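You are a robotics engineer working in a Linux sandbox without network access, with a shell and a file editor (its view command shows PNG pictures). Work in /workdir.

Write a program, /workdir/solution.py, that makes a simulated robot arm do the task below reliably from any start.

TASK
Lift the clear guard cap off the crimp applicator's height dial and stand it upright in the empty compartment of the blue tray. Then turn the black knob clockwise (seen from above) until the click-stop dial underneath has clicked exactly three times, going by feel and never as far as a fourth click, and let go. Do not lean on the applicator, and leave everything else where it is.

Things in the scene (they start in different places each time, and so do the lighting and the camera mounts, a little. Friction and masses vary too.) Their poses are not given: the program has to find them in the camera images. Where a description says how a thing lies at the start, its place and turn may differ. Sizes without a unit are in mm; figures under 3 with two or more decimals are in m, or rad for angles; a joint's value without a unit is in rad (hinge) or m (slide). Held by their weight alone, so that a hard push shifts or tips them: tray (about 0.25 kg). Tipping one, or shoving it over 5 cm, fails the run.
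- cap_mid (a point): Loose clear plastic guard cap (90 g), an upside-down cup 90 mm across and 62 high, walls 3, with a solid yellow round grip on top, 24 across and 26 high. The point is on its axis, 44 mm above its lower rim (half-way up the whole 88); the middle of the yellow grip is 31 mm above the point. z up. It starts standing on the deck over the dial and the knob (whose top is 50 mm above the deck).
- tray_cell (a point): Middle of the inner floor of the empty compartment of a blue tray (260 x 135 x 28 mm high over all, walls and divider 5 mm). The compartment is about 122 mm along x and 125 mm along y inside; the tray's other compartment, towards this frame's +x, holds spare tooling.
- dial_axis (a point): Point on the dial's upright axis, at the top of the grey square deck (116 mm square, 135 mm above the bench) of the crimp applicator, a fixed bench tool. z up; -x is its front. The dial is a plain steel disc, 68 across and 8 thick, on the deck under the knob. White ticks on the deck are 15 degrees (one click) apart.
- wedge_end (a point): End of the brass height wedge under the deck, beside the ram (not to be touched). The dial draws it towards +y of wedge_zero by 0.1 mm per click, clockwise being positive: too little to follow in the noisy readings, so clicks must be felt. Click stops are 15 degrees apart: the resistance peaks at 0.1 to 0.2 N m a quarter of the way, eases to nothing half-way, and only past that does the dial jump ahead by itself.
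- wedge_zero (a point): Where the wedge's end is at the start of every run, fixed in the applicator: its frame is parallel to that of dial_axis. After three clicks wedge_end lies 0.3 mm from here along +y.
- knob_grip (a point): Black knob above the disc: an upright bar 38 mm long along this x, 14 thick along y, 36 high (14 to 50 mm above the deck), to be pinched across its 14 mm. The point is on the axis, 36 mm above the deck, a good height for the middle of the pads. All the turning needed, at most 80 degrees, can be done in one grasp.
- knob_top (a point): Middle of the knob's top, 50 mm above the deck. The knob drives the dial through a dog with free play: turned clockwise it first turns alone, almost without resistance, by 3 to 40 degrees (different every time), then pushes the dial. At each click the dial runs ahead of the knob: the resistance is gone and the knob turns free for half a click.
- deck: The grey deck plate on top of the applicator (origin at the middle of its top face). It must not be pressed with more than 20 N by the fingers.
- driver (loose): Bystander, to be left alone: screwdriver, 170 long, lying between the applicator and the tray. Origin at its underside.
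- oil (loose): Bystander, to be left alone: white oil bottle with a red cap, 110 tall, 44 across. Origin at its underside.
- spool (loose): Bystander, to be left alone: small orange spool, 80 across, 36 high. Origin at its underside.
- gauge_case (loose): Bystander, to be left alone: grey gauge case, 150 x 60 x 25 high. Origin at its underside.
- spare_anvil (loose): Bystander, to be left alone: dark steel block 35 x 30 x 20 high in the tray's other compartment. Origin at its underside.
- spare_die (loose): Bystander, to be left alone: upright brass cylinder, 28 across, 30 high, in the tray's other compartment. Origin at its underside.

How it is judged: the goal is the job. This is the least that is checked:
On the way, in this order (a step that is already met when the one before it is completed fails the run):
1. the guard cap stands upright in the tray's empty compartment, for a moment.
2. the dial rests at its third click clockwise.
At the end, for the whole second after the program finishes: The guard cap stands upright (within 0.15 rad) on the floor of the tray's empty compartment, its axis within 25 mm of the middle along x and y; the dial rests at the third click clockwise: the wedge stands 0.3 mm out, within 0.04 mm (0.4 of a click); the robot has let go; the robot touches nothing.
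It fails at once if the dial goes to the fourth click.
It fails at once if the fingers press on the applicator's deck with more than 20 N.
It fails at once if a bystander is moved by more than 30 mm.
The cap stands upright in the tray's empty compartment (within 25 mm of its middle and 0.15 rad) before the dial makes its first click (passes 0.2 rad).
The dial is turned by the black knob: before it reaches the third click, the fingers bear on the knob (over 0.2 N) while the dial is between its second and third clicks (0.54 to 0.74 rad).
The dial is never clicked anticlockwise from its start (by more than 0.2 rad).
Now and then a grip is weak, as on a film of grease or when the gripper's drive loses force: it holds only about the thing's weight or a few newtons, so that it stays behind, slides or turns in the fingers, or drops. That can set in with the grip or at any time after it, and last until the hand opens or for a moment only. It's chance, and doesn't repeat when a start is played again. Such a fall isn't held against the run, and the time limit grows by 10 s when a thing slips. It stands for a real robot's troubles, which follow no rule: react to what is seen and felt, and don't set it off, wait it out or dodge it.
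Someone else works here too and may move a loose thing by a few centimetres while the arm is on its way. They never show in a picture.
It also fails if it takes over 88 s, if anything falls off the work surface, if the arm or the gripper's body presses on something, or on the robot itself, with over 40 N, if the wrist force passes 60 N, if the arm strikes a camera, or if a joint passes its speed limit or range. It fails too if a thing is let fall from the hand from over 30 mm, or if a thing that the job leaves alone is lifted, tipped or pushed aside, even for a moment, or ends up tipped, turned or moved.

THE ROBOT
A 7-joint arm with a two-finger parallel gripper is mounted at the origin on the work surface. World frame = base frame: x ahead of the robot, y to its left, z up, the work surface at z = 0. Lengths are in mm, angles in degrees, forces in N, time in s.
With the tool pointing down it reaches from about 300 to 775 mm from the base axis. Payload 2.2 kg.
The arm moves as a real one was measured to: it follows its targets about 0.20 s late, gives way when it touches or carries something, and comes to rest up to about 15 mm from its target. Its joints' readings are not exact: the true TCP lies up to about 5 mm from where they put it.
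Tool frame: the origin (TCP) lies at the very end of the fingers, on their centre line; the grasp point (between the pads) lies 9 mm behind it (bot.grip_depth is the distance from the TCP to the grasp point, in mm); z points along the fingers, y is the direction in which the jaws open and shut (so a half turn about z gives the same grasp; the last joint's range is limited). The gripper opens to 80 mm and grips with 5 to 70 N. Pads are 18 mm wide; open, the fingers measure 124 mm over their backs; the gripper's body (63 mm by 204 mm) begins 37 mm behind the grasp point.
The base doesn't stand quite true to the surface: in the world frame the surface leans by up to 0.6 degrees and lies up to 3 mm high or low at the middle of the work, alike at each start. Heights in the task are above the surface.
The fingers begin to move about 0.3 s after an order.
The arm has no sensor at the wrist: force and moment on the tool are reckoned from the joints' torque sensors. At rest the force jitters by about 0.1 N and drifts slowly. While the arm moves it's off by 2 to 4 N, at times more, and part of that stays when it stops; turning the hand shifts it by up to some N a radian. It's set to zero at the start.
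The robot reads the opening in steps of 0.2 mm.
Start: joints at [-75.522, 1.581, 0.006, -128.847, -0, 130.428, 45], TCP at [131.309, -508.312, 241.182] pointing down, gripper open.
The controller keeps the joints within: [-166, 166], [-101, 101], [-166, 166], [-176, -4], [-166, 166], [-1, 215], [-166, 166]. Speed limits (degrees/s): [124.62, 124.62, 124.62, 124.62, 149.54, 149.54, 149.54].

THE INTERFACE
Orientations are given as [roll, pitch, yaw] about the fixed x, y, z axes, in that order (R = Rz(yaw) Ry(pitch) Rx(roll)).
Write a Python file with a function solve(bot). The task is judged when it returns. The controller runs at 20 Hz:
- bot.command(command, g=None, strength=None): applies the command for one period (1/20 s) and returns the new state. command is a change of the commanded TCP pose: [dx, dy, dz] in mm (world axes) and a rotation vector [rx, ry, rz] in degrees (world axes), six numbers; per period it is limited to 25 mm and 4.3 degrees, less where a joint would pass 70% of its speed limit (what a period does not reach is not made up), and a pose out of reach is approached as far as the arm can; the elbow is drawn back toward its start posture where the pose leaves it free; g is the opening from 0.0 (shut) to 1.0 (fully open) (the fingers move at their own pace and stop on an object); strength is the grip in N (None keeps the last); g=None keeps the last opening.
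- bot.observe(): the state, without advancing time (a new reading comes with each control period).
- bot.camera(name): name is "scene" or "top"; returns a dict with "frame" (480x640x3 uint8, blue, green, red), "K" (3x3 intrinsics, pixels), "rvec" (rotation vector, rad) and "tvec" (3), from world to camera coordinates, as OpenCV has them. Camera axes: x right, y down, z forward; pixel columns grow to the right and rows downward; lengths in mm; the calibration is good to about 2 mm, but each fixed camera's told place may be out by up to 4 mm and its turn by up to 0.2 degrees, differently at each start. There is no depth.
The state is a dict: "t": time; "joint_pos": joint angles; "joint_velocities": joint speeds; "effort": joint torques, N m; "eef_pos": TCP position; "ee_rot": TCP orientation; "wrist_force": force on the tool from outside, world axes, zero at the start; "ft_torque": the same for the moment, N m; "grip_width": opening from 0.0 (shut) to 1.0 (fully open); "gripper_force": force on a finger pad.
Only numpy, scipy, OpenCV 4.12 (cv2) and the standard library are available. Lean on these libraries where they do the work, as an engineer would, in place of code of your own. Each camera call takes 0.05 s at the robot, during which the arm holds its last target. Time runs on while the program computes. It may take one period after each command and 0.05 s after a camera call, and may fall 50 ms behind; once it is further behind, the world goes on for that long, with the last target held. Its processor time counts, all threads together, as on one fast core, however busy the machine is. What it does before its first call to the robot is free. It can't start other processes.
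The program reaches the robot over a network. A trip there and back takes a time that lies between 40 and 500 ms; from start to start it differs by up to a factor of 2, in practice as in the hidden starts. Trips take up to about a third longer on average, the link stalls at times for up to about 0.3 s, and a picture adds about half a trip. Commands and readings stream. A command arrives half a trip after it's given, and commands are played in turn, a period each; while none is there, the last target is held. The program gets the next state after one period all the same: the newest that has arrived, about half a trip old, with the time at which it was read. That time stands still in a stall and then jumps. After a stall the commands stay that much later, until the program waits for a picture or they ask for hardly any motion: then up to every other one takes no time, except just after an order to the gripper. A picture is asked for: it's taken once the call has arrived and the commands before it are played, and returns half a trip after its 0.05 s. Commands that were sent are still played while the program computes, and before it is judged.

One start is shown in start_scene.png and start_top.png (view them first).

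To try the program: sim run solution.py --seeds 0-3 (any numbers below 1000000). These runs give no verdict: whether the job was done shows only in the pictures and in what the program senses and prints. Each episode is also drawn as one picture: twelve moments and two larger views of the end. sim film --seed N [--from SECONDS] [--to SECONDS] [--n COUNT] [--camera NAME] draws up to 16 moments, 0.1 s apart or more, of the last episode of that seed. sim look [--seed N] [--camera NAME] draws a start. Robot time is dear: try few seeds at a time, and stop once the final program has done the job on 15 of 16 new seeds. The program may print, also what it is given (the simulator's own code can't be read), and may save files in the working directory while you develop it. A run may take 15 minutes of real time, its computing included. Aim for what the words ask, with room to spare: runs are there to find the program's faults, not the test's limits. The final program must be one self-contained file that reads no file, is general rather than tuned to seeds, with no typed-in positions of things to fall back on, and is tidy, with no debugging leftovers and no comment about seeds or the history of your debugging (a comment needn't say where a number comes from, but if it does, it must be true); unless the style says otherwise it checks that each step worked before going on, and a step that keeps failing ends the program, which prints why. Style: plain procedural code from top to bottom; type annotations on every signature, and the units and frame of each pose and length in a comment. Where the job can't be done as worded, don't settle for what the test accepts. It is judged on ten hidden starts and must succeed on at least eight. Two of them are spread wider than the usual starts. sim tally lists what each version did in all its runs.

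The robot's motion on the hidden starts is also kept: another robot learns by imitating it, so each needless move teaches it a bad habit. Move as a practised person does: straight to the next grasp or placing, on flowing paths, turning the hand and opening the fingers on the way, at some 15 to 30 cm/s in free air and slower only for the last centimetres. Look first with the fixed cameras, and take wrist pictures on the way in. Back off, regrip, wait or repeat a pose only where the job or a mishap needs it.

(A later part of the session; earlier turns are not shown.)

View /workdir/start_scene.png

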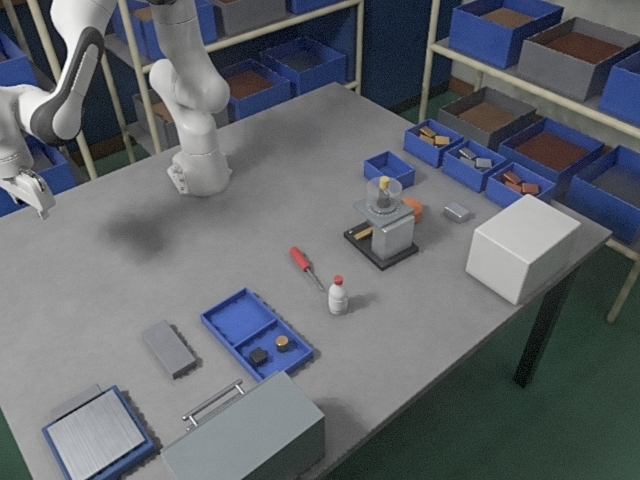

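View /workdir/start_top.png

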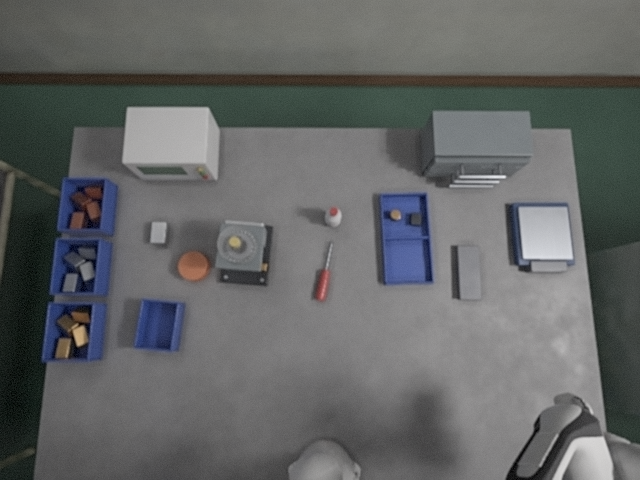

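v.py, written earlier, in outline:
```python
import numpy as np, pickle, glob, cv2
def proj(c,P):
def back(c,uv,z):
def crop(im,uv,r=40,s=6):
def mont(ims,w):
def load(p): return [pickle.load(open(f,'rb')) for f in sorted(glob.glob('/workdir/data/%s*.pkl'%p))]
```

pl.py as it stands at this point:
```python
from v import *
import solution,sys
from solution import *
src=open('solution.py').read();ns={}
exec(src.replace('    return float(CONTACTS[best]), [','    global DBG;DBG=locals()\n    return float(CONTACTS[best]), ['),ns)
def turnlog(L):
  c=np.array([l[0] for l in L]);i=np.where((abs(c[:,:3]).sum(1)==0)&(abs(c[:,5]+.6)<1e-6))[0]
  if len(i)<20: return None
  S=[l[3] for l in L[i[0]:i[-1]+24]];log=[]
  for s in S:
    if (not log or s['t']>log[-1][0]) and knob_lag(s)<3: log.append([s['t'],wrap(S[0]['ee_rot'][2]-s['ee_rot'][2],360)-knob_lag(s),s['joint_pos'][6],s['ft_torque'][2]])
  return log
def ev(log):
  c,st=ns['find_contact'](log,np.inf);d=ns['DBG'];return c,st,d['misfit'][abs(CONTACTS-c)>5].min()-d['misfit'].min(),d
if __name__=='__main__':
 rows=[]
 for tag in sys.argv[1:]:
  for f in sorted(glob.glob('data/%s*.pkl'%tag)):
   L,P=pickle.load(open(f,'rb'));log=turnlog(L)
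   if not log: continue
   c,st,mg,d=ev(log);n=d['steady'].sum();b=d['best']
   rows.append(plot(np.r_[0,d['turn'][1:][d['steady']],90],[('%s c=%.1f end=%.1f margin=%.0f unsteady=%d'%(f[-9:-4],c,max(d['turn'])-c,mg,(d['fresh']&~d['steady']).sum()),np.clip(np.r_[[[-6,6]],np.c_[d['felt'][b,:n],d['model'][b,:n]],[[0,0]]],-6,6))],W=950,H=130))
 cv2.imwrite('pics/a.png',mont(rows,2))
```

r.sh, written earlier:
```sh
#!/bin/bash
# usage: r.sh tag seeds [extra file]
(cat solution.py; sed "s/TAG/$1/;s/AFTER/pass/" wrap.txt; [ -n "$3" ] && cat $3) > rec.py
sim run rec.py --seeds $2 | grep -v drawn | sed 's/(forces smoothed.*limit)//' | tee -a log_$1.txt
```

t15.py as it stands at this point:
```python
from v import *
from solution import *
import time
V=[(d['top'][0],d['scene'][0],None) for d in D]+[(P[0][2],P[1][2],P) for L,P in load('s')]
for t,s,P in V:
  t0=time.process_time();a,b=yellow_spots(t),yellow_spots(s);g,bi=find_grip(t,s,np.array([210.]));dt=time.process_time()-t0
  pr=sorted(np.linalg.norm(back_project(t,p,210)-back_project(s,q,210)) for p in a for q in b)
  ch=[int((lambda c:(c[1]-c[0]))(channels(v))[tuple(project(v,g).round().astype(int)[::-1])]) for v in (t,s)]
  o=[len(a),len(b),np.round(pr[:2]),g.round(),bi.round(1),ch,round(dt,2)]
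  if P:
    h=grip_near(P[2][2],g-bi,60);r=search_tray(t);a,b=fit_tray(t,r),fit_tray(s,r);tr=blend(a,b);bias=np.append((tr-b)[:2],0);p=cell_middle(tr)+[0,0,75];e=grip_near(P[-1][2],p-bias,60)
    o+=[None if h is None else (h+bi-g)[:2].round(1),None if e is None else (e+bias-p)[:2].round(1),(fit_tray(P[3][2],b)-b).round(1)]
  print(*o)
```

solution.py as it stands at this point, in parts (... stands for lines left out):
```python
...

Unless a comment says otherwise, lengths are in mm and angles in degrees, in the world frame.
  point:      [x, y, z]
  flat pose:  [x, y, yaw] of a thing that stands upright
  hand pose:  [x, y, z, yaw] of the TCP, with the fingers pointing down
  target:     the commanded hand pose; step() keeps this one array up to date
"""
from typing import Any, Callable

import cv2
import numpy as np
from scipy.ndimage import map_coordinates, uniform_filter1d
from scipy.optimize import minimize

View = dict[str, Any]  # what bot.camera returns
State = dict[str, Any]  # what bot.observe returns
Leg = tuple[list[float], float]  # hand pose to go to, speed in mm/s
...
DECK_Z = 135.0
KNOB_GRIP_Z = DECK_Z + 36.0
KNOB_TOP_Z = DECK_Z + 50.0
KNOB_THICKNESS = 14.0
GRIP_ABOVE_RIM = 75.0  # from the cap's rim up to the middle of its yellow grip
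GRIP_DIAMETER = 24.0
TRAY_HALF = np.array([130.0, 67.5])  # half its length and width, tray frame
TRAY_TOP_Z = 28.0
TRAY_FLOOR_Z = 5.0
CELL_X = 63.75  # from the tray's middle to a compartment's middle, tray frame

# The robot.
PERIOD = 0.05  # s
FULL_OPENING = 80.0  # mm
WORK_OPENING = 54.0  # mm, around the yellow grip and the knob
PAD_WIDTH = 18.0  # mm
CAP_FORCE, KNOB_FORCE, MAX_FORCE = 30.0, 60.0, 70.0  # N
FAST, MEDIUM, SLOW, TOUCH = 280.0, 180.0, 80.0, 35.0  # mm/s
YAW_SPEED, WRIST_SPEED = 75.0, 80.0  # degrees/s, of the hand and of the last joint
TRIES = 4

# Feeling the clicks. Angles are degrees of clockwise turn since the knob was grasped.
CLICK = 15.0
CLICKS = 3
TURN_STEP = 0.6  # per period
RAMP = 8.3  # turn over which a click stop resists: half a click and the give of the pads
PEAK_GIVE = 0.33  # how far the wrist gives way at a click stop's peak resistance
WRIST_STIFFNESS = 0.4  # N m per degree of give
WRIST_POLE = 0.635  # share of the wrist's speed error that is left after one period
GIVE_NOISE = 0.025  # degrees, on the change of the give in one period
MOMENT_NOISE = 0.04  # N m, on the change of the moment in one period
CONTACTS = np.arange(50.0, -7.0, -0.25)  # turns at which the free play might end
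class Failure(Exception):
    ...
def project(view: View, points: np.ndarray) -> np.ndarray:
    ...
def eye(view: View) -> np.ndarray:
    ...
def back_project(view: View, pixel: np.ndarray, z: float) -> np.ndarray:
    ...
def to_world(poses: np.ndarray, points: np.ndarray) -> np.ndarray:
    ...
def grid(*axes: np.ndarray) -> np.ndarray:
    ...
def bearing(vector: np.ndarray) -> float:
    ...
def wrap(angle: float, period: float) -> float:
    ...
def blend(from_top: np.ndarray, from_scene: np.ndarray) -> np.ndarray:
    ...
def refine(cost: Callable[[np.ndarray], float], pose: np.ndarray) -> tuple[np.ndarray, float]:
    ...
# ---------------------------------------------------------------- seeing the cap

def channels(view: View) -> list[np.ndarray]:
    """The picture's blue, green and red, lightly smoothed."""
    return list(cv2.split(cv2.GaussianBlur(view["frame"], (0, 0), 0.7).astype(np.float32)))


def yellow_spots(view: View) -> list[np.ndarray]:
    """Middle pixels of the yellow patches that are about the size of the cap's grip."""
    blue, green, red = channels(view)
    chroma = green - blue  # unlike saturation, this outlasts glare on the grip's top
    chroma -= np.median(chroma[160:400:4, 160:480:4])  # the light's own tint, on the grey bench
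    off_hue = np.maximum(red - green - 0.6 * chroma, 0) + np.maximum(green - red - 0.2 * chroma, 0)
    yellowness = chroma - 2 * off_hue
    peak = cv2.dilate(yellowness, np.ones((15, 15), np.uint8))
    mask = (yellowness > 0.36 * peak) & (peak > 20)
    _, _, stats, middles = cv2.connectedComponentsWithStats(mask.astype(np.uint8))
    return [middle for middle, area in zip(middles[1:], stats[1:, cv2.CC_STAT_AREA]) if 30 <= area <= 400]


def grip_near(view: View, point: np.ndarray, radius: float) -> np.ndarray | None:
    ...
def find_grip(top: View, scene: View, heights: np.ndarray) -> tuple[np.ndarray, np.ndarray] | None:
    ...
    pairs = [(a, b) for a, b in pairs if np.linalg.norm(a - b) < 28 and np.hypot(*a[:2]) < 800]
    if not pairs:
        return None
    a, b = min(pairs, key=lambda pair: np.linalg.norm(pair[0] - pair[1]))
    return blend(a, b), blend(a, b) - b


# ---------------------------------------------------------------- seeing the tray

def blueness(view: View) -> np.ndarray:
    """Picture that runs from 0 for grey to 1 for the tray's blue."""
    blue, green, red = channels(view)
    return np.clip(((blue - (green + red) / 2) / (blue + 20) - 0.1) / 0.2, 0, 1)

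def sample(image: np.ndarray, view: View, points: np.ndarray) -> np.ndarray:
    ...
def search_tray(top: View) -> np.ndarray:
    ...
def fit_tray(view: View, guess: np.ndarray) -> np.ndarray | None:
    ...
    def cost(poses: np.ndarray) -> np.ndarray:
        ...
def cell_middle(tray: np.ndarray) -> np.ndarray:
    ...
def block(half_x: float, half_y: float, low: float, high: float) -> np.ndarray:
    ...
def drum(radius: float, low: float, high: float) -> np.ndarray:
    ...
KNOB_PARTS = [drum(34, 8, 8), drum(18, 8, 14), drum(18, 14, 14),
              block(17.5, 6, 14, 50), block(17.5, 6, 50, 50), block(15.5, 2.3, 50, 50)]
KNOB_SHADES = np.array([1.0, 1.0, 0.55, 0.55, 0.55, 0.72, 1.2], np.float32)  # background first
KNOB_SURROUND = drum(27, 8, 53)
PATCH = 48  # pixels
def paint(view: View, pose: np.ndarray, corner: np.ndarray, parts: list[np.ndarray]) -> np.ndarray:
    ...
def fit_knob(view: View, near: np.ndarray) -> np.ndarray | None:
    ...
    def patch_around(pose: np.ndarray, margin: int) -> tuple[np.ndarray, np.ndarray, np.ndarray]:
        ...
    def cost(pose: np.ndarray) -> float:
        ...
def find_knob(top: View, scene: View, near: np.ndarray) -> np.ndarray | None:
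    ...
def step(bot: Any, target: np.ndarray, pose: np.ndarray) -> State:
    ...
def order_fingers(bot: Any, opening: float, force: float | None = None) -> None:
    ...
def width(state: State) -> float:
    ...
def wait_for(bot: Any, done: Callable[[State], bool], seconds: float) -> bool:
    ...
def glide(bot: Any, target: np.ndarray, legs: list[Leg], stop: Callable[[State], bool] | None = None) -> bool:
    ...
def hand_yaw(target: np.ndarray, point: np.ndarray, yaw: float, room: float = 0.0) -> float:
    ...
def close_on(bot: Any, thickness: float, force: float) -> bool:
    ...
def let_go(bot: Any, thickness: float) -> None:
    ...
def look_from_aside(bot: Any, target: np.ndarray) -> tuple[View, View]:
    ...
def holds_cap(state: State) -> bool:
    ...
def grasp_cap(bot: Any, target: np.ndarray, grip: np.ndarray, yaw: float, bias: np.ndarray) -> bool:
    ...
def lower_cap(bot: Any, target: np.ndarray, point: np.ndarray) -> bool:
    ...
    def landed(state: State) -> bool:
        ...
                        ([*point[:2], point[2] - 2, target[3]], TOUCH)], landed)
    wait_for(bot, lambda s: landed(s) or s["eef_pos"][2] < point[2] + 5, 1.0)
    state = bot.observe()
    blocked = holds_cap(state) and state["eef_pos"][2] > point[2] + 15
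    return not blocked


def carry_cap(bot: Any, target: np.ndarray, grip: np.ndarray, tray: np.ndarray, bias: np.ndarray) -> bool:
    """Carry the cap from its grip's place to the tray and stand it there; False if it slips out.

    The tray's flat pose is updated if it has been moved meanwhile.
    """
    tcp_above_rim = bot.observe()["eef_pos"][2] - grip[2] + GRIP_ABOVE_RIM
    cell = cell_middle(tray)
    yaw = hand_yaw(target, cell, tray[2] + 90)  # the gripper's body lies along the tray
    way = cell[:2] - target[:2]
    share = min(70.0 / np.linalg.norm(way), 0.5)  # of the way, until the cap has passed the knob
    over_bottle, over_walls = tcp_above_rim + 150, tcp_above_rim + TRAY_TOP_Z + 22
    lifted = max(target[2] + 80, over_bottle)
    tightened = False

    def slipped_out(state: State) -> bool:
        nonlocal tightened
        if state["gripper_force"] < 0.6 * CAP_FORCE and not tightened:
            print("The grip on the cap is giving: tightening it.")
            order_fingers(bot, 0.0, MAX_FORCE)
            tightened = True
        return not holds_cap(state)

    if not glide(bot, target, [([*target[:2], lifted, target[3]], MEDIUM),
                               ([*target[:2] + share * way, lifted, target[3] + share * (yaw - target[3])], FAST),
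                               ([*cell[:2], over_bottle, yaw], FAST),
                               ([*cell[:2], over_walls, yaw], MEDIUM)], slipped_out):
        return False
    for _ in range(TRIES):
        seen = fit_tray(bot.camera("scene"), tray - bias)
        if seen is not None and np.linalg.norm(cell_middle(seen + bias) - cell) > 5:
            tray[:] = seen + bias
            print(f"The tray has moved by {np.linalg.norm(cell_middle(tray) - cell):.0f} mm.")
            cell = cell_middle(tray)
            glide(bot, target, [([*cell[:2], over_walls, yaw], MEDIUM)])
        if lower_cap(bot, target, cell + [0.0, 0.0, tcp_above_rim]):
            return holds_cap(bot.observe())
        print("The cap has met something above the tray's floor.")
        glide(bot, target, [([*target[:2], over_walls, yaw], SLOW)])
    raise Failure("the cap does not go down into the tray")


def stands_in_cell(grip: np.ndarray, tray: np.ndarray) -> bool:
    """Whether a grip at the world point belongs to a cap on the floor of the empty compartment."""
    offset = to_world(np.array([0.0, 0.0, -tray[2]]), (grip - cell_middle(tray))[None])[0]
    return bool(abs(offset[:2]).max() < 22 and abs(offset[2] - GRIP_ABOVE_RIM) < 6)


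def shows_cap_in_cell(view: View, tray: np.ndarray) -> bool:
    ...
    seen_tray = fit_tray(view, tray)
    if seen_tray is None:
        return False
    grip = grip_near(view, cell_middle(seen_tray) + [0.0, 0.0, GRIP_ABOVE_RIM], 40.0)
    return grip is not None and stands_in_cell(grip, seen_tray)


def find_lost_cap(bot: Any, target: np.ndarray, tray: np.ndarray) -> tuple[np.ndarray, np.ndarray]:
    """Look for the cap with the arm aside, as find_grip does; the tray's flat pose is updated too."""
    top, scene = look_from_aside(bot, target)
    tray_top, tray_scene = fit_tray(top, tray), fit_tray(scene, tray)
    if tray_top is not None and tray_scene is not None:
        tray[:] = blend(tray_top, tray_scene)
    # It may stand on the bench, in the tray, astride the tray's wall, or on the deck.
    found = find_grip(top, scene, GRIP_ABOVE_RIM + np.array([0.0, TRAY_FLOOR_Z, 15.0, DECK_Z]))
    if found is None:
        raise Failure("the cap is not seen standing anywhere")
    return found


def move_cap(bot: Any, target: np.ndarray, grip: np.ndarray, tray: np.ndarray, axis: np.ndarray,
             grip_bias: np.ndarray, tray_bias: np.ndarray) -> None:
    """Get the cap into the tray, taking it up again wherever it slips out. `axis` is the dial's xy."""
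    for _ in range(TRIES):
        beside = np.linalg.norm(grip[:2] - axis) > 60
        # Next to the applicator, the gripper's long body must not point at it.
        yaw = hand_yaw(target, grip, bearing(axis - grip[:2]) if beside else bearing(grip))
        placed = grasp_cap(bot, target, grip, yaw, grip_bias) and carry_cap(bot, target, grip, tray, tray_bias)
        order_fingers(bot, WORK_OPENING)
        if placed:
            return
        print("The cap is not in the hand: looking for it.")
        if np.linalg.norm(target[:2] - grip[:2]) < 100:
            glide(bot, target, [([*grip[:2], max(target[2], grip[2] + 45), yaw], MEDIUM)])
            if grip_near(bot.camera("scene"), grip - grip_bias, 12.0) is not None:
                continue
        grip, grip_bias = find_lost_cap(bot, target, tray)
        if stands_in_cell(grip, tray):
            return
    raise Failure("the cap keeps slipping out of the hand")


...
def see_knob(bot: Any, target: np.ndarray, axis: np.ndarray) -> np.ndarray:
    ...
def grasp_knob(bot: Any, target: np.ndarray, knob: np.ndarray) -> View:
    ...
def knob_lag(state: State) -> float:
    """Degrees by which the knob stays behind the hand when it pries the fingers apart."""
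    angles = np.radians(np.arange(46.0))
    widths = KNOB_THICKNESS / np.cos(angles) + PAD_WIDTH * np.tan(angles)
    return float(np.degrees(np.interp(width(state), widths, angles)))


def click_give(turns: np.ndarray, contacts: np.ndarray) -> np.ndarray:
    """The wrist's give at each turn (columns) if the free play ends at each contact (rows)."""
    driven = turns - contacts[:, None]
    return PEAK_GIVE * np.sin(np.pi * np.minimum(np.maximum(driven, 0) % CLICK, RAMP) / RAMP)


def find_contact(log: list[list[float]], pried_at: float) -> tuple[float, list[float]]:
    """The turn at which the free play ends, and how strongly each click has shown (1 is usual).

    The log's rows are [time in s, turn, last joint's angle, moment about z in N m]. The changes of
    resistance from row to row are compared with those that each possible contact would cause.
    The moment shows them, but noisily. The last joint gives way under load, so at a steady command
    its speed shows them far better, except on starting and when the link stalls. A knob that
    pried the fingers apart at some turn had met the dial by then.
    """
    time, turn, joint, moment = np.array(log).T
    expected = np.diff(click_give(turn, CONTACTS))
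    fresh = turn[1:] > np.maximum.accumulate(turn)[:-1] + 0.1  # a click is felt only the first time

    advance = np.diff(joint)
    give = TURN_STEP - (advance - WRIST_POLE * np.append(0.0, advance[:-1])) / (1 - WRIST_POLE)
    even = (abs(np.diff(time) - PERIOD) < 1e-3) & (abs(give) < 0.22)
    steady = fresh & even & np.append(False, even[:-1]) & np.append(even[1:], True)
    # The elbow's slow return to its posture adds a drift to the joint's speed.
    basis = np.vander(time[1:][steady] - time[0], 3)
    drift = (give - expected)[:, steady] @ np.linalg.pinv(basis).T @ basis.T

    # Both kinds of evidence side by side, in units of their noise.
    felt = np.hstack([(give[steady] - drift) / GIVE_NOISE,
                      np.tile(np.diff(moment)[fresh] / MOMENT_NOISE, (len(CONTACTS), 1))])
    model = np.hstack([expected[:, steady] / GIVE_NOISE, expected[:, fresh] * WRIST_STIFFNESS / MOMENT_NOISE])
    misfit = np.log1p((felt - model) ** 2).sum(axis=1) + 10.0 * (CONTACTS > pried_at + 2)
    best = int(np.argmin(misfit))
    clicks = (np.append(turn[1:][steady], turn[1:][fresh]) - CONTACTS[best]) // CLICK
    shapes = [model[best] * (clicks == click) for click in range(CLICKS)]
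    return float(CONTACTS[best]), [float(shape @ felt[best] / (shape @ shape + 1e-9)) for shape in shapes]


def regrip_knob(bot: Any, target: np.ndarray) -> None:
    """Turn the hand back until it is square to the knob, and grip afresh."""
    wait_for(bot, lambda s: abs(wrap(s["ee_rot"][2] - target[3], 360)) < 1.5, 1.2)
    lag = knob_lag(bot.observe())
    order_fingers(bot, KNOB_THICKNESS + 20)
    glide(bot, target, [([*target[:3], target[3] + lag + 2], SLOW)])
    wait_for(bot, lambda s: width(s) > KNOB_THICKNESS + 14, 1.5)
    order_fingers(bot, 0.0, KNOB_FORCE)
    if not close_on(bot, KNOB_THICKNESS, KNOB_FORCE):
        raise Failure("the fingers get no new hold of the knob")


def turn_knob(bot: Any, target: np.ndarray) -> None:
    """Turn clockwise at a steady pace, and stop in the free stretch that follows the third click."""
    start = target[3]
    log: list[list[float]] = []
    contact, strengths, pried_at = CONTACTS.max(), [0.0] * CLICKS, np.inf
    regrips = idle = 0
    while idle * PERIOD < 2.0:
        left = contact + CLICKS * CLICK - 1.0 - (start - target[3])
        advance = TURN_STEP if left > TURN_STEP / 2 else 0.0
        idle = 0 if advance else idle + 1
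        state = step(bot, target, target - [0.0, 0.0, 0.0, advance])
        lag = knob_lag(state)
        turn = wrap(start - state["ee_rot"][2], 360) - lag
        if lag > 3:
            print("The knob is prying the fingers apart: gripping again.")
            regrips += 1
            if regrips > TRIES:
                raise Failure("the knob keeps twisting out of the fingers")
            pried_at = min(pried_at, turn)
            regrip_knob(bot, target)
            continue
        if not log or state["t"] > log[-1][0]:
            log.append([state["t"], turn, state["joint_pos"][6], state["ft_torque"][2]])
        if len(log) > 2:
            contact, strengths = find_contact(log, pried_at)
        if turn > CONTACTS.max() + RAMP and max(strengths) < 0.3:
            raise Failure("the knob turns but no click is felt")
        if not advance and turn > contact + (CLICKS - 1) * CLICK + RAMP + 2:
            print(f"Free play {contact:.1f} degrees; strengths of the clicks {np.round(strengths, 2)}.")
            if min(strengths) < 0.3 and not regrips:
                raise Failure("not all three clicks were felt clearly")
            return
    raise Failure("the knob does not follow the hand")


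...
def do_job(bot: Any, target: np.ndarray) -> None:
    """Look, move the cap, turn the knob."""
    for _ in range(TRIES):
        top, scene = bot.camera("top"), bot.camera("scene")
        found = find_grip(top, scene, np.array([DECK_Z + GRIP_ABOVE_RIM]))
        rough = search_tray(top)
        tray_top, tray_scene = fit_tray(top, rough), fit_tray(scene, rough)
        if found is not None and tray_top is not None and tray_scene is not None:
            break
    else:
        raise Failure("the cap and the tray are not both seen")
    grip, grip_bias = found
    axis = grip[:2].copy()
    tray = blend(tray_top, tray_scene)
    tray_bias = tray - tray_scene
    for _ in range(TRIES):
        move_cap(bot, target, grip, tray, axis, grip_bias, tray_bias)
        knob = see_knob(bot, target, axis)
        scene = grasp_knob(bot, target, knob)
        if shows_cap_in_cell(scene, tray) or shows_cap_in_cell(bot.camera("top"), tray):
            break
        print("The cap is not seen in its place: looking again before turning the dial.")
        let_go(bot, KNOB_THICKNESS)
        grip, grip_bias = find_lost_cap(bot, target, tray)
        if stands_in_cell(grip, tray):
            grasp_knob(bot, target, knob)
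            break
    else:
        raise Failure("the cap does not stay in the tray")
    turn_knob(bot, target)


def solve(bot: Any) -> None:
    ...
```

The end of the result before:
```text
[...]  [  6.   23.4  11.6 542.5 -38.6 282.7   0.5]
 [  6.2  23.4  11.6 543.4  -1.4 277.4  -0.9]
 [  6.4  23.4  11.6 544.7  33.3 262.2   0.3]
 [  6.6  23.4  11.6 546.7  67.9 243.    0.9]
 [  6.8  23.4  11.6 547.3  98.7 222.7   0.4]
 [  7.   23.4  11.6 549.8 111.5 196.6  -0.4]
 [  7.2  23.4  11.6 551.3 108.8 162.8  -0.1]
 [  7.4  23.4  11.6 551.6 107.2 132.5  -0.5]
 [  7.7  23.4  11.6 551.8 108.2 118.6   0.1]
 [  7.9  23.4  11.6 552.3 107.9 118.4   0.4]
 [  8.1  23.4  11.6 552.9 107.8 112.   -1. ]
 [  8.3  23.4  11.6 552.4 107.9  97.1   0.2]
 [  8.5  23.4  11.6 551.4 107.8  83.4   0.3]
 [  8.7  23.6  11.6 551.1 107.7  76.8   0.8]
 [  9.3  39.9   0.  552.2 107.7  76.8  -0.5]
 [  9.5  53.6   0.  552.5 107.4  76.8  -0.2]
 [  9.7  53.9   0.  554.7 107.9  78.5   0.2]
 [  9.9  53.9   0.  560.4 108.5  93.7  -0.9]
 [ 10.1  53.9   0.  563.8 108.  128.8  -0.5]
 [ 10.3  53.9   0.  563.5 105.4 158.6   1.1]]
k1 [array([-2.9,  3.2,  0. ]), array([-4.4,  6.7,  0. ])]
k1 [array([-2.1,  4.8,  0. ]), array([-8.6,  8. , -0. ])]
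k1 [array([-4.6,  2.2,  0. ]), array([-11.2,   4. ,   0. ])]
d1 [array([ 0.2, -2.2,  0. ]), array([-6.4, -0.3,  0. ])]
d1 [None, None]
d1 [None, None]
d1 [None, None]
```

```bash
cd /workdir; python3 - <<'E'
s=open('solution.py').read()
def rep(a,b):
    global s
    assert s.count(a)==1,a
    s=s.replace(a,b)
def sec(a,b,new):
    global s
    i=s.index(a);j=s.index(b,i);s=s[:i]+new+s[j:]
sec('def yellow_spots','# ---------------------------------------------------------------- seeing the tray','''def yellow_spots(view: View) -> list[tuple[np.ndarray, float]]:
    """Middle pixel and yellowness of each yellow patch that is about the size of the cap's grip."""
    colours = channels(view)
    bench = [np.median(colour[160:400:4, 160:480:4]) for colour in colours]
    blue, green, red = (colour * (bench[1] / level) for colour, level in zip(colours, bench))
    chroma = green - blue  # unlike saturation, this outlasts glare on the grip's top
    off_hue = np.maximum(red - green - 0.5 * chroma, 0) + np.maximum(green - red - 0.2 * chroma, 0)
    yellowness = chroma - 2 * off_hue
    peak = cv2.dilate(yellowness, np.ones((15, 15), np.uint8))
    mask = (yellowness > 0.36 * peak) & (peak > 20)
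    _, _, stats, middles = cv2.connectedComponentsWithStats(mask.astype(np.uint8))
    return [(middle, float(peak[int(middle[1]), int(middle[0])]))
            for middle, area in zip(middles[1:], stats[1:, cv2.CC_STAT_AREA]) if 30 <= area <= 400]


def grip_near(view: View, point: np.ndarray, radius: float) -> np.ndarray | None:
    """Where one camera sees the yellow grip, taken to be at the point's height and near it."""
    spots = [back_project(view, pixel, point[2]) for pixel, _ in yellow_spots(view)]
    near = [spot for spot in spots if np.linalg.norm(spot - point) < radius]
    return min(near, key=lambda spot: np.linalg.norm(spot - point), default=None)


def find_grip(top: View, scene: View, heights: np.ndarray,
              allowed: Callable[[np.ndarray], bool]) -> tuple[np.ndarray, np.ndarray] | None:
    """The yellow grip's middle: the yellowest allowed point, at one of the heights, that both cameras see.

    Also returns the scene camera's bias: what to add to its own estimates to get blended ones.
    """
    best, best_score = None, -np.inf
    for (pixel_a, yellow_a), (pixel_b, yellow_b), z in product(yellow_spots(top), yellow_spots(scene), heights):
        a, b = back_project(top, pixel_a, z), back_project(scene, pixel_b, z)
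        gap = np.linalg.norm(a - b)
        if gap < 30 and allowed(a) and yellow_a + yellow_b - gap > best_score:
            best, best_score = (blend(a, b), blend(a, b) - b), yellow_a + yellow_b - gap
    return best


''')
rep('from typing import','from itertools import product\nfrom typing import')
rep('find_grip(top, scene, np.array([DECK_Z + GRIP_ABOVE_RIM]))','find_grip(top, scene, np.array([DECK_Z + GRIP_ABOVE_RIM]), in_reach)')
rep('''def wrap(''','''def in_reach(point: np.ndarray) -> bool:
    """Whether the hand can come down on the world point."""
    return bool(280 < np.hypot(*point[:2]) < 790)


def wrap(''')
sec('    # It may stand on the bench','def move_cap','''    found = find_grip(top, scene, np.arange(10.0, 260.0, 5.0), lambda p: np.linalg.norm(p[:2] - near) < 300)
    if found is None:
        raise Failure("the cap is not seen anywhere")
    grip = found[0]
    if grip[2] < GRIP_ABOVE_RIM - 15 or not in_reach(grip):
        raise Failure("the cap has toppled or rolled out of reach, and cannot be taken from above")
    # Where it seems to stand on the bench, in the tray or on the deck, that height is the better one.
    standing = GRIP_ABOVE_RIM + np.array([TRAY_FLOOR_Z / 2, DECK_Z])
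    return find_grip(top, scene, standing[abs(standing - grip[2]) < 10],
                     lambda p: np.linalg.norm(p - grip) < 30) or found


''')
rep('''def find_lost_cap(bot: Any, target: np.ndarray, tray: np.ndarray) -> tuple[np.ndarray, np.ndarray]:
    """Look for the cap with the arm aside, as find_grip does; the tray's flat pose is updated too."""''','''def find_lost_cap(bot: Any, target: np.ndarray, tray: np.ndarray, near: np.ndarray) -> tuple[np.ndarray, np.ndarray]:
    """What find_grip returns, looking around the xy `near` with the arm aside. Updates the tray's pose."""''')
rep('''        if np.linalg.norm(target[:2] - grip[:2]) < 100:''','''        lost_at = target[:2].copy()
        if np.linalg.norm(lost_at - grip[:2]) < 100:''')
rep('''        grip, grip_bias = find_lost_cap(bot, target, tray)
        if stands_in_cell(grip, tray):
            return''','''        grip, grip_bias = find_lost_cap(bot, target, tray, lost_at)
        if stands_in_cell(grip, tray):
            return''')
rep('find_lost_cap(bot, target, tray)\n','find_lost_cap(bot, target, tray, cell_middle(tray)[:2])\n')
sec('def carry_cap','def stands_in_cell','''def carry_cap(bot: Any, target: np.ndarray, cell: np.ndarray, yaw: float, tcp_above_rim: float) -> bool:
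    """Carry the cap to just over the cell's middle (world point); False if it slips out."""
    start = np.array([*target[:2], bot.observe()["eef_pos"][2]])
    way = cell[:2] - start[:2]
    share = 70.0 / max(np.linalg.norm(way), 140.0)  # of the way, until the cap has passed the knob
    over_bottle = tcp_above_rim + 150
    lifted = max(start[2] + 80, over_bottle)
    legs = [([*start[:2], lifted, target[3]], MEDIUM),
            ([*start[:2] + share * way, lifted, target[3] + share * (yaw - target[3])], FAST),
            ([*cell[:2], over_bottle, yaw], FAST),
            ([*cell[:2], tcp_above_rim + OVER_WALLS_Z, yaw], MEDIUM)]

    def giving_way(state: State) -> bool:
        """Once the cap is under way, the tray is the nearest safe place even for a weak grip."""
        only_lifted = np.linalg.norm(target[:2] - start[:2]) < 10
        return not holds_cap(state) or (only_lifted and state["gripper_force"] < 0.6 * CAP_FORCE)

    for _ in range(TRIES):
        if glide(bot, target, legs, giving_way):
            return True
        if wait_for(bot, lambda s: not holds_cap(s), 0.7):
            return False
        print("The grip on the cap has weakened: setting it back to grip again.")
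        lower_cap(bot, target, start)
        let_go(bot, GRIP_DIAMETER)
        glide(bot, target, [([*start, target[3]], SLOW)])
        order_fingers(bot, 0.0, CAP_FORCE)
        if not close_on(bot, GRIP_DIAMETER, CAP_FORCE):
            return False
    raise Failure("the grip on the cap keeps weakening")


def place_cap(bot: Any, target: np.ndarray, grip: np.ndarray, tray: np.ndarray, bias: np.ndarray) -> bool:
    """Stand the cap, just grasped at the world point `grip`, in the tray; False if it slips out.

    The tray's flat pose is updated if it has been moved meanwhile.
    """
    tcp_above_rim = bot.observe()["eef_pos"][2] - grip[2] + GRIP_ABOVE_RIM
    cell = cell_middle(tray)
    yaw = hand_yaw(target, cell, tray[2] + 90)  # the gripper's body lies along the tray
    if not carry_cap(bot, target, cell, yaw, tcp_above_rim):
        return False
    hover = target[2]
    for _ in range(TRIES):
        seen = fit_tray(bot.camera("scene"), tray - bias)
        if seen is not None and np.linalg.norm(cell_middle(seen + bias) - cell) > 5:
            tray[:] = seen + bias
            print(f"The tray has moved by {np.linalg.norm(cell_middle(tray) - cell):.0f} mm.")
            cell = cell_middle(tray)
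            glide(bot, target, [([*cell[:2], hover, yaw], MEDIUM)])
        if lower_cap(bot, target, cell + [0.0, 0.0, tcp_above_rim]):
            return holds_cap(bot.observe())
        print("The cap has met something above the tray's floor.")
        glide(bot, target, [([*target[:2], hover, yaw], SLOW)])
    raise Failure("the cap does not go down into the tray")


''')
rep('and carry_cap(bot, target, grip, tray, tray_bias)','and place_cap(bot, target, grip, tray, tray_bias)')
rep('CELL_X =','OVER_WALLS_Z = TRAY_TOP_Z + 22.0  # of the cap\'s rim while the tray is checked\nCELL_X =')
rep('CAP_FORCE, KNOB_FORCE, MAX_FORCE = 30.0, 60.0, 70.0','CAP_FORCE, KNOB_FORCE = 40.0, 70.0')
rep('PAD_WIDTH = 18.0  # mm\n','PAD_LEVER = 9.0  # mm that the fingers part per radian when the knob twists between them\n')
sec('    angles = np.radians(np.arange(46.0))','def click_give','''    return float(np.clip(np.degrees((width(state) - KNOB_THICKNESS) / PAD_LEVER), 0.0, 25.0))


''')
sec('def regrip_knob','def turn_knob','''def regrip_knob(bot: Any, target: np.ndarray) -> None:
    """Grip afresh, with the hand turned back into the free play: against the dial the bar would jam askew."""
    wait_for(bot, lambda s: abs(s["joint_velocities"][6]) < 2 and abs(wrap(s["ee_rot"][2] - target[3], 360)) < 2, 1.2)
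    lag = knob_lag(bot.observe())
    order_fingers(bot, KNOB_THICKNESS + 20)
    glide(bot, target, [([*target[:3], target[3] + lag + 4], SLOW)])
    wait_for(bot, lambda s: width(s) > KNOB_THICKNESS + 14, 1.5)
    order_fingers(bot, 0.0, KNOB_FORCE)
    if not close_on(bot, KNOB_THICKNESS, KNOB_FORCE):
        raise Failure("the fingers get no new hold of the knob")


''')
rep('def find_contact(log: list[list[float]], pried_at: float)','def find_contact(log: list[list[float]], latest: float)')
rep('''link stalls. A knob that
    pried the fingers apart at some turn had met the dial by then.''','''link stalls. `latest` is a
    turn by which the knob is known to have met the dial.''')
rep('+ 10.0 * (CONTACTS > pried_at + 2)','+ 30.0 * (CONTACTS > latest)')
rep('contact, strengths, pried_at =','contact, strengths, latest =')
rep('if lag > 3:','if lag > 4:')
rep('''            pried_at = min(pried_at, turn)
''','''            # Only the dial's resistance pries, and the clicks counted so far stay counted.
            latest = min(latest, turn + 3, contact + CLICK / 2)
''')
rep('find_contact(log, pried_at)','find_contact(log, latest)')
open('solution.py','w').write(s)
E
sed -i 's/np.array(\[210.\]))/np.array([210.]),in_reach)/; s/for p in a for q in b/for p,_ in a for q,_ in b/' t15.py; python3 t15.py | cut -c1-140
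cat > t19.py <<'E'
from v import *
from solution import *
import time
for L,P in load('d1'):
  t0=time.process_time();print(find_grip(P[-2][2],P[-1][2],np.arange(10,260,5.),lambda p:abs(p[1])<400),time.process_time()-t0)
E
python3 t19.py
```

```text
5 6 [  7. 103.] [ 613. -173.  210.] [-1.5  3.7  0. ] [61, 47] 0.07
4 5 [ 18. 152.] [523. 211. 210.] [ 9.8 -4.5  0. ] [41, 32] 0.07
4 5 [ 11. 147.] [577. 148. 210.] [ 5.7 -2.8  0. ] [47, 48] 0.06
6 5 [ 4. 22.] [ 555. -124.  210.] [ 1.6 -2.1  0. ] [49, 52] 0.06
3 7 [11. 53.] [656. 125. 210.] [ 4.5 -4.4 -0. ] [48, 44] 0.06
6 8 [  3. 106.] [ 578. -265.  210.] [ 1.8 -0.2  0. ] [49, 51] 0.06
3 6 [  4. 107.] [639. 264. 210.] [ 0.7 -2.3 -0. ] [50, 47] 0.07
6 5 [ 8. 38.] [591. 338. 210.] [-3.3  3.6  0. ] [52, 60] 0.07
5 7 [12. 99.] [ 641. -269.  210.] [ 6.8 -2.4  0. ] [44, 38] 0.05
6 10 [ 8. 18.] [532. -89. 210.] [ 2.5 -4.1  0. ] [50, 54] 0.06
5 6 [ 5. 88.] [516. 170. 210.] [ 0.8 -3.1  0. ] [53, 40] 0.1
4 7 [  4. 175.] [472. 187. 210.] [2.2 0.9 0. ] [59, 57] 0.06
6 5 [ 4. 21.] [ 554. -124.  210.] [ 1.7 -2.   0. ] [49, 52] 0.07 [0.1 0.3] [-9.4  1.6] [ 0.2 -0.  -0.1]
5 8 [  6. 103.] [ 614. -173.  210.] [-1.4  3.5 -0. ] [61, 48] 0.07 [ 0.3 -0.1] [-10.4  10. ] [ 0.2 -0.2  0. ]
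5 6 [18. 85.] [523. 211. 210.] [10.  -4.7  0. ] [48, 31] 0.07 [ 2.3 -2.3] [-9.   5.6] [ 0.2 -0.2 -0.2]
4 8 [ 11. 147.] [577. 148. 210.] [ 6. -3.  0.] [47, 50] 0.07 [ 1.1 -1.6] [-4.6  3.3] [0.5 0.3 0.3]
3 6 [  4. 107.] [639. 264. 210.] [ 0.9 -2.3  0. ] [49, 48] 0.06 [-0.1  0.4] [-7.7  6.5] [-1.8  0.   0.1]
6 9 [  3. 106.] [ 578. -265.  210.] [ 1.8 -0.3  0. ] [48, 52] 0.06 [ 0.8 -0.5] [-8.6  7.8] [ 0.1 -0.   0.1]
7 8 [ 8. 34.] [532. -89. 210.] [ 2.4 -4.1  0. ] [50, 55] 0.07 [0.1 0.1] [-8.8  4.5] [ 0.7  0.  -0.3]
4 5 [11. 27.] [656. 125. 210.] [ 4.6 -4.4  0. ] [49, 45] 0.07 [ 1.8 -1.5] [-12.8  10.6] [-0.7  0.1 -0.1]
6 6 [ 8. 28.] [591. 338. 210.] [-3.4  3.6  0. ] [53, 60] 0.08 [ 0.4 -0.1] [-6.9  2.6] [-0.3  0.1  0.2]
5 6 [12. 99.] [ 641. -269.  210.] [ 6.8 -2.4 -0. ] [44, 39] 0.08 [-0.  -0.2] [-8.5  7.6] [-0.1 -0.4 -0.1]
5 8 [ 5. 88.] [516. 170. 210.] [ 0.8 -3.   0. ] [53, 39] 0.08 [ 1.2 -1.2] [-5.   4.5] [-0.2  0.6 -0.3]
4 7 [  4. 175.] [472. 187. 210.] [2.1 1.  0. ] [59, 57] 0.08 [-0.4  0.1] [-11.9   8.4] [ 0.5 -0.2  0.2]
5 8 [  6. 156.] [ 500. -112.  210.] [ 3.7 -1.1  0. ] [44, 47] 0.07 [ 2.6 -1.8] [-8.3  4. ] [ 0.6 -0.4 -0.1]
2 5 [  5. 534.] [ 460. -146.  210.] [-2.7  1.7  0. ] [55, 62] 0.07 [-0.2  0.1] [-3.6 -0. ] [ 0.1 -0.3  0.1]
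(array([506.24170195, 276.88923466,  85.        ]), array([ 0.17896914, -0.1482615 ,  0.        ])) 0.30244223300000006
(array([546.11689413, 158.93625224,  40.        ]), array([0.94699501, 0.30473328, 0.        ])) 0.31250200799999983
(array([471.04145559, 174.1735242 ,  45.        ]), array([-1.26284262, -1.4855739 ,  0.        ])) 0.2497118020000002
(array([ 479.2655576, -262.7118521,   30.       ]), array([-1.43009437e+00,  6.20751398e-01,  1.35003120e-13])) 0.22681579399999974
```

```bash
cd /workdir; cat > t20.py <<'E'
from v import *
from solution import *
for d in D:
  t,s=d['top'][0],d['scene'][0];o=[]
  for (a,ya),(b,yb) in product(yellow_spots(t),yellow_spots(s)):
    A,B=back_project(t,a,210),back_project(s,b,210);g=np.linalg.norm(A-B)
    if g<60:o.append((round(ya+yb-g),round(ya),round(yb),round(g),A[:2].round().tolist()))
  print(sorted(o)[::-1][:2])
E
python3 t20.py
cat > inj_knob.txt <<'E'
_cmd=_Rec.command
def _c(s,c,g=None,strength=None):
    if not hasattr(s,'n'): s.n=0
    if abs(c[5]+.6)<1e-6 and c[0]==0:
        s.n+=1
        if s.n==1: s.k=[2,42,2,65][int(s.b.observe()['eef_pos'][0]*77)%4];print('inject weak at',s.k*.6)
        if s.n==s.k: strength=5
    return _cmd(s,c,g,strength)
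_Rec.command=_c
E
./r.sh k2 1,3,7,12 inj_knob.txt; python3 pl.py k2
```

View /workdir/pics/a.png

```text
[(112, 65, 54, 7, [612.0, -170.0])]
[(92, 58, 52, 18, [529.0, 208.0])]
[(109, 52, 68, 11, [581.0, 146.0])]
[(115, 53, 67, 4, [556.0, -125.0]), (59, 59, 22, 22, [358.0, 573.0])]
[(109, 55, 65, 11, [659.0, 122.0]), (-7, 25, 21, 53, [343.0, 558.0])]
[(116, 53, 66, 3, [579.0, -265.0])]
[(108, 50, 62, 4, [640.0, 263.0])]
[(117, 59, 67, 8, [589.0, 340.0]), (7, 24, 22, 38, [351.0, 564.0])]
[(95, 47, 60, 12, [646.0, -270.0])]
[(119, 57, 70, 8, [534.0, -92.0]), (57, 55, 20, 18, [353.0, 569.0])]
[(104, 59, 50, 5, [516.0, 168.0])]
[(124, 60, 68, 4, [473.0, 187.0])]
seed 1: ran (23.79 s, 0.22 s of it while the program computed)
  peaks : {'wrist_N': 6.26, 'joint_speed': 0.28}
  printed:
    inject weak at 1.2
    The knob is prying the fingers apart: gripping again.
    Free play 13.0 degrees; strengths of the clicks [0.99 1.39 1.34].
    Done: the cap is in the tray and the dial has clicked three times.
    k2_1799223505982369787.pkl
seed 3: ran (25.28 s, 0.26 s of it while the program computed)
  peaks : {'wrist_N': 6.89, 'joint_speed': 0.21}
  printed:
    inject weak at 1.2
    The knob is prying the fingers apart: gripping again.
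    Free play 30.0 degrees; strengths of the clicks [1.08 1.21 1.18].
    Done: the cap is in the tray and the dial has clicked three times.
    k2_1799223507654023899.pkl
seed 7: ran (24.87 s, 0.27 s of it while the program computed)
  peaks : {'wrist_N': 6.74, 'joint_speed': 0.54}
  printed:
    inject weak at 1.2
    The knob is prying the fingers apart: gripping again.
    Free play 15.2 degrees; strengths of the clicks [0.81 0.88 0.88].
    Done: the cap is in the tray and the dial has clicked three times.
    k2_1799223506566742492.pkl
seed 12: ran (25.47 s, 0.24 s of it while the program computed)
  peaks : {'wrist_N': 6.92, 'joint_speed': 0.54}
  printed:
    inject weak at 1.2
    The knob is prying the fingers apart: gripping again.
    Free play 36.0 degrees; strengths of the clicks [1.17 1.15 1.17].
    Done: the cap is in the tray and the dial has clicked three times.
    k2_1799223506520963311.pkl
4 run
```

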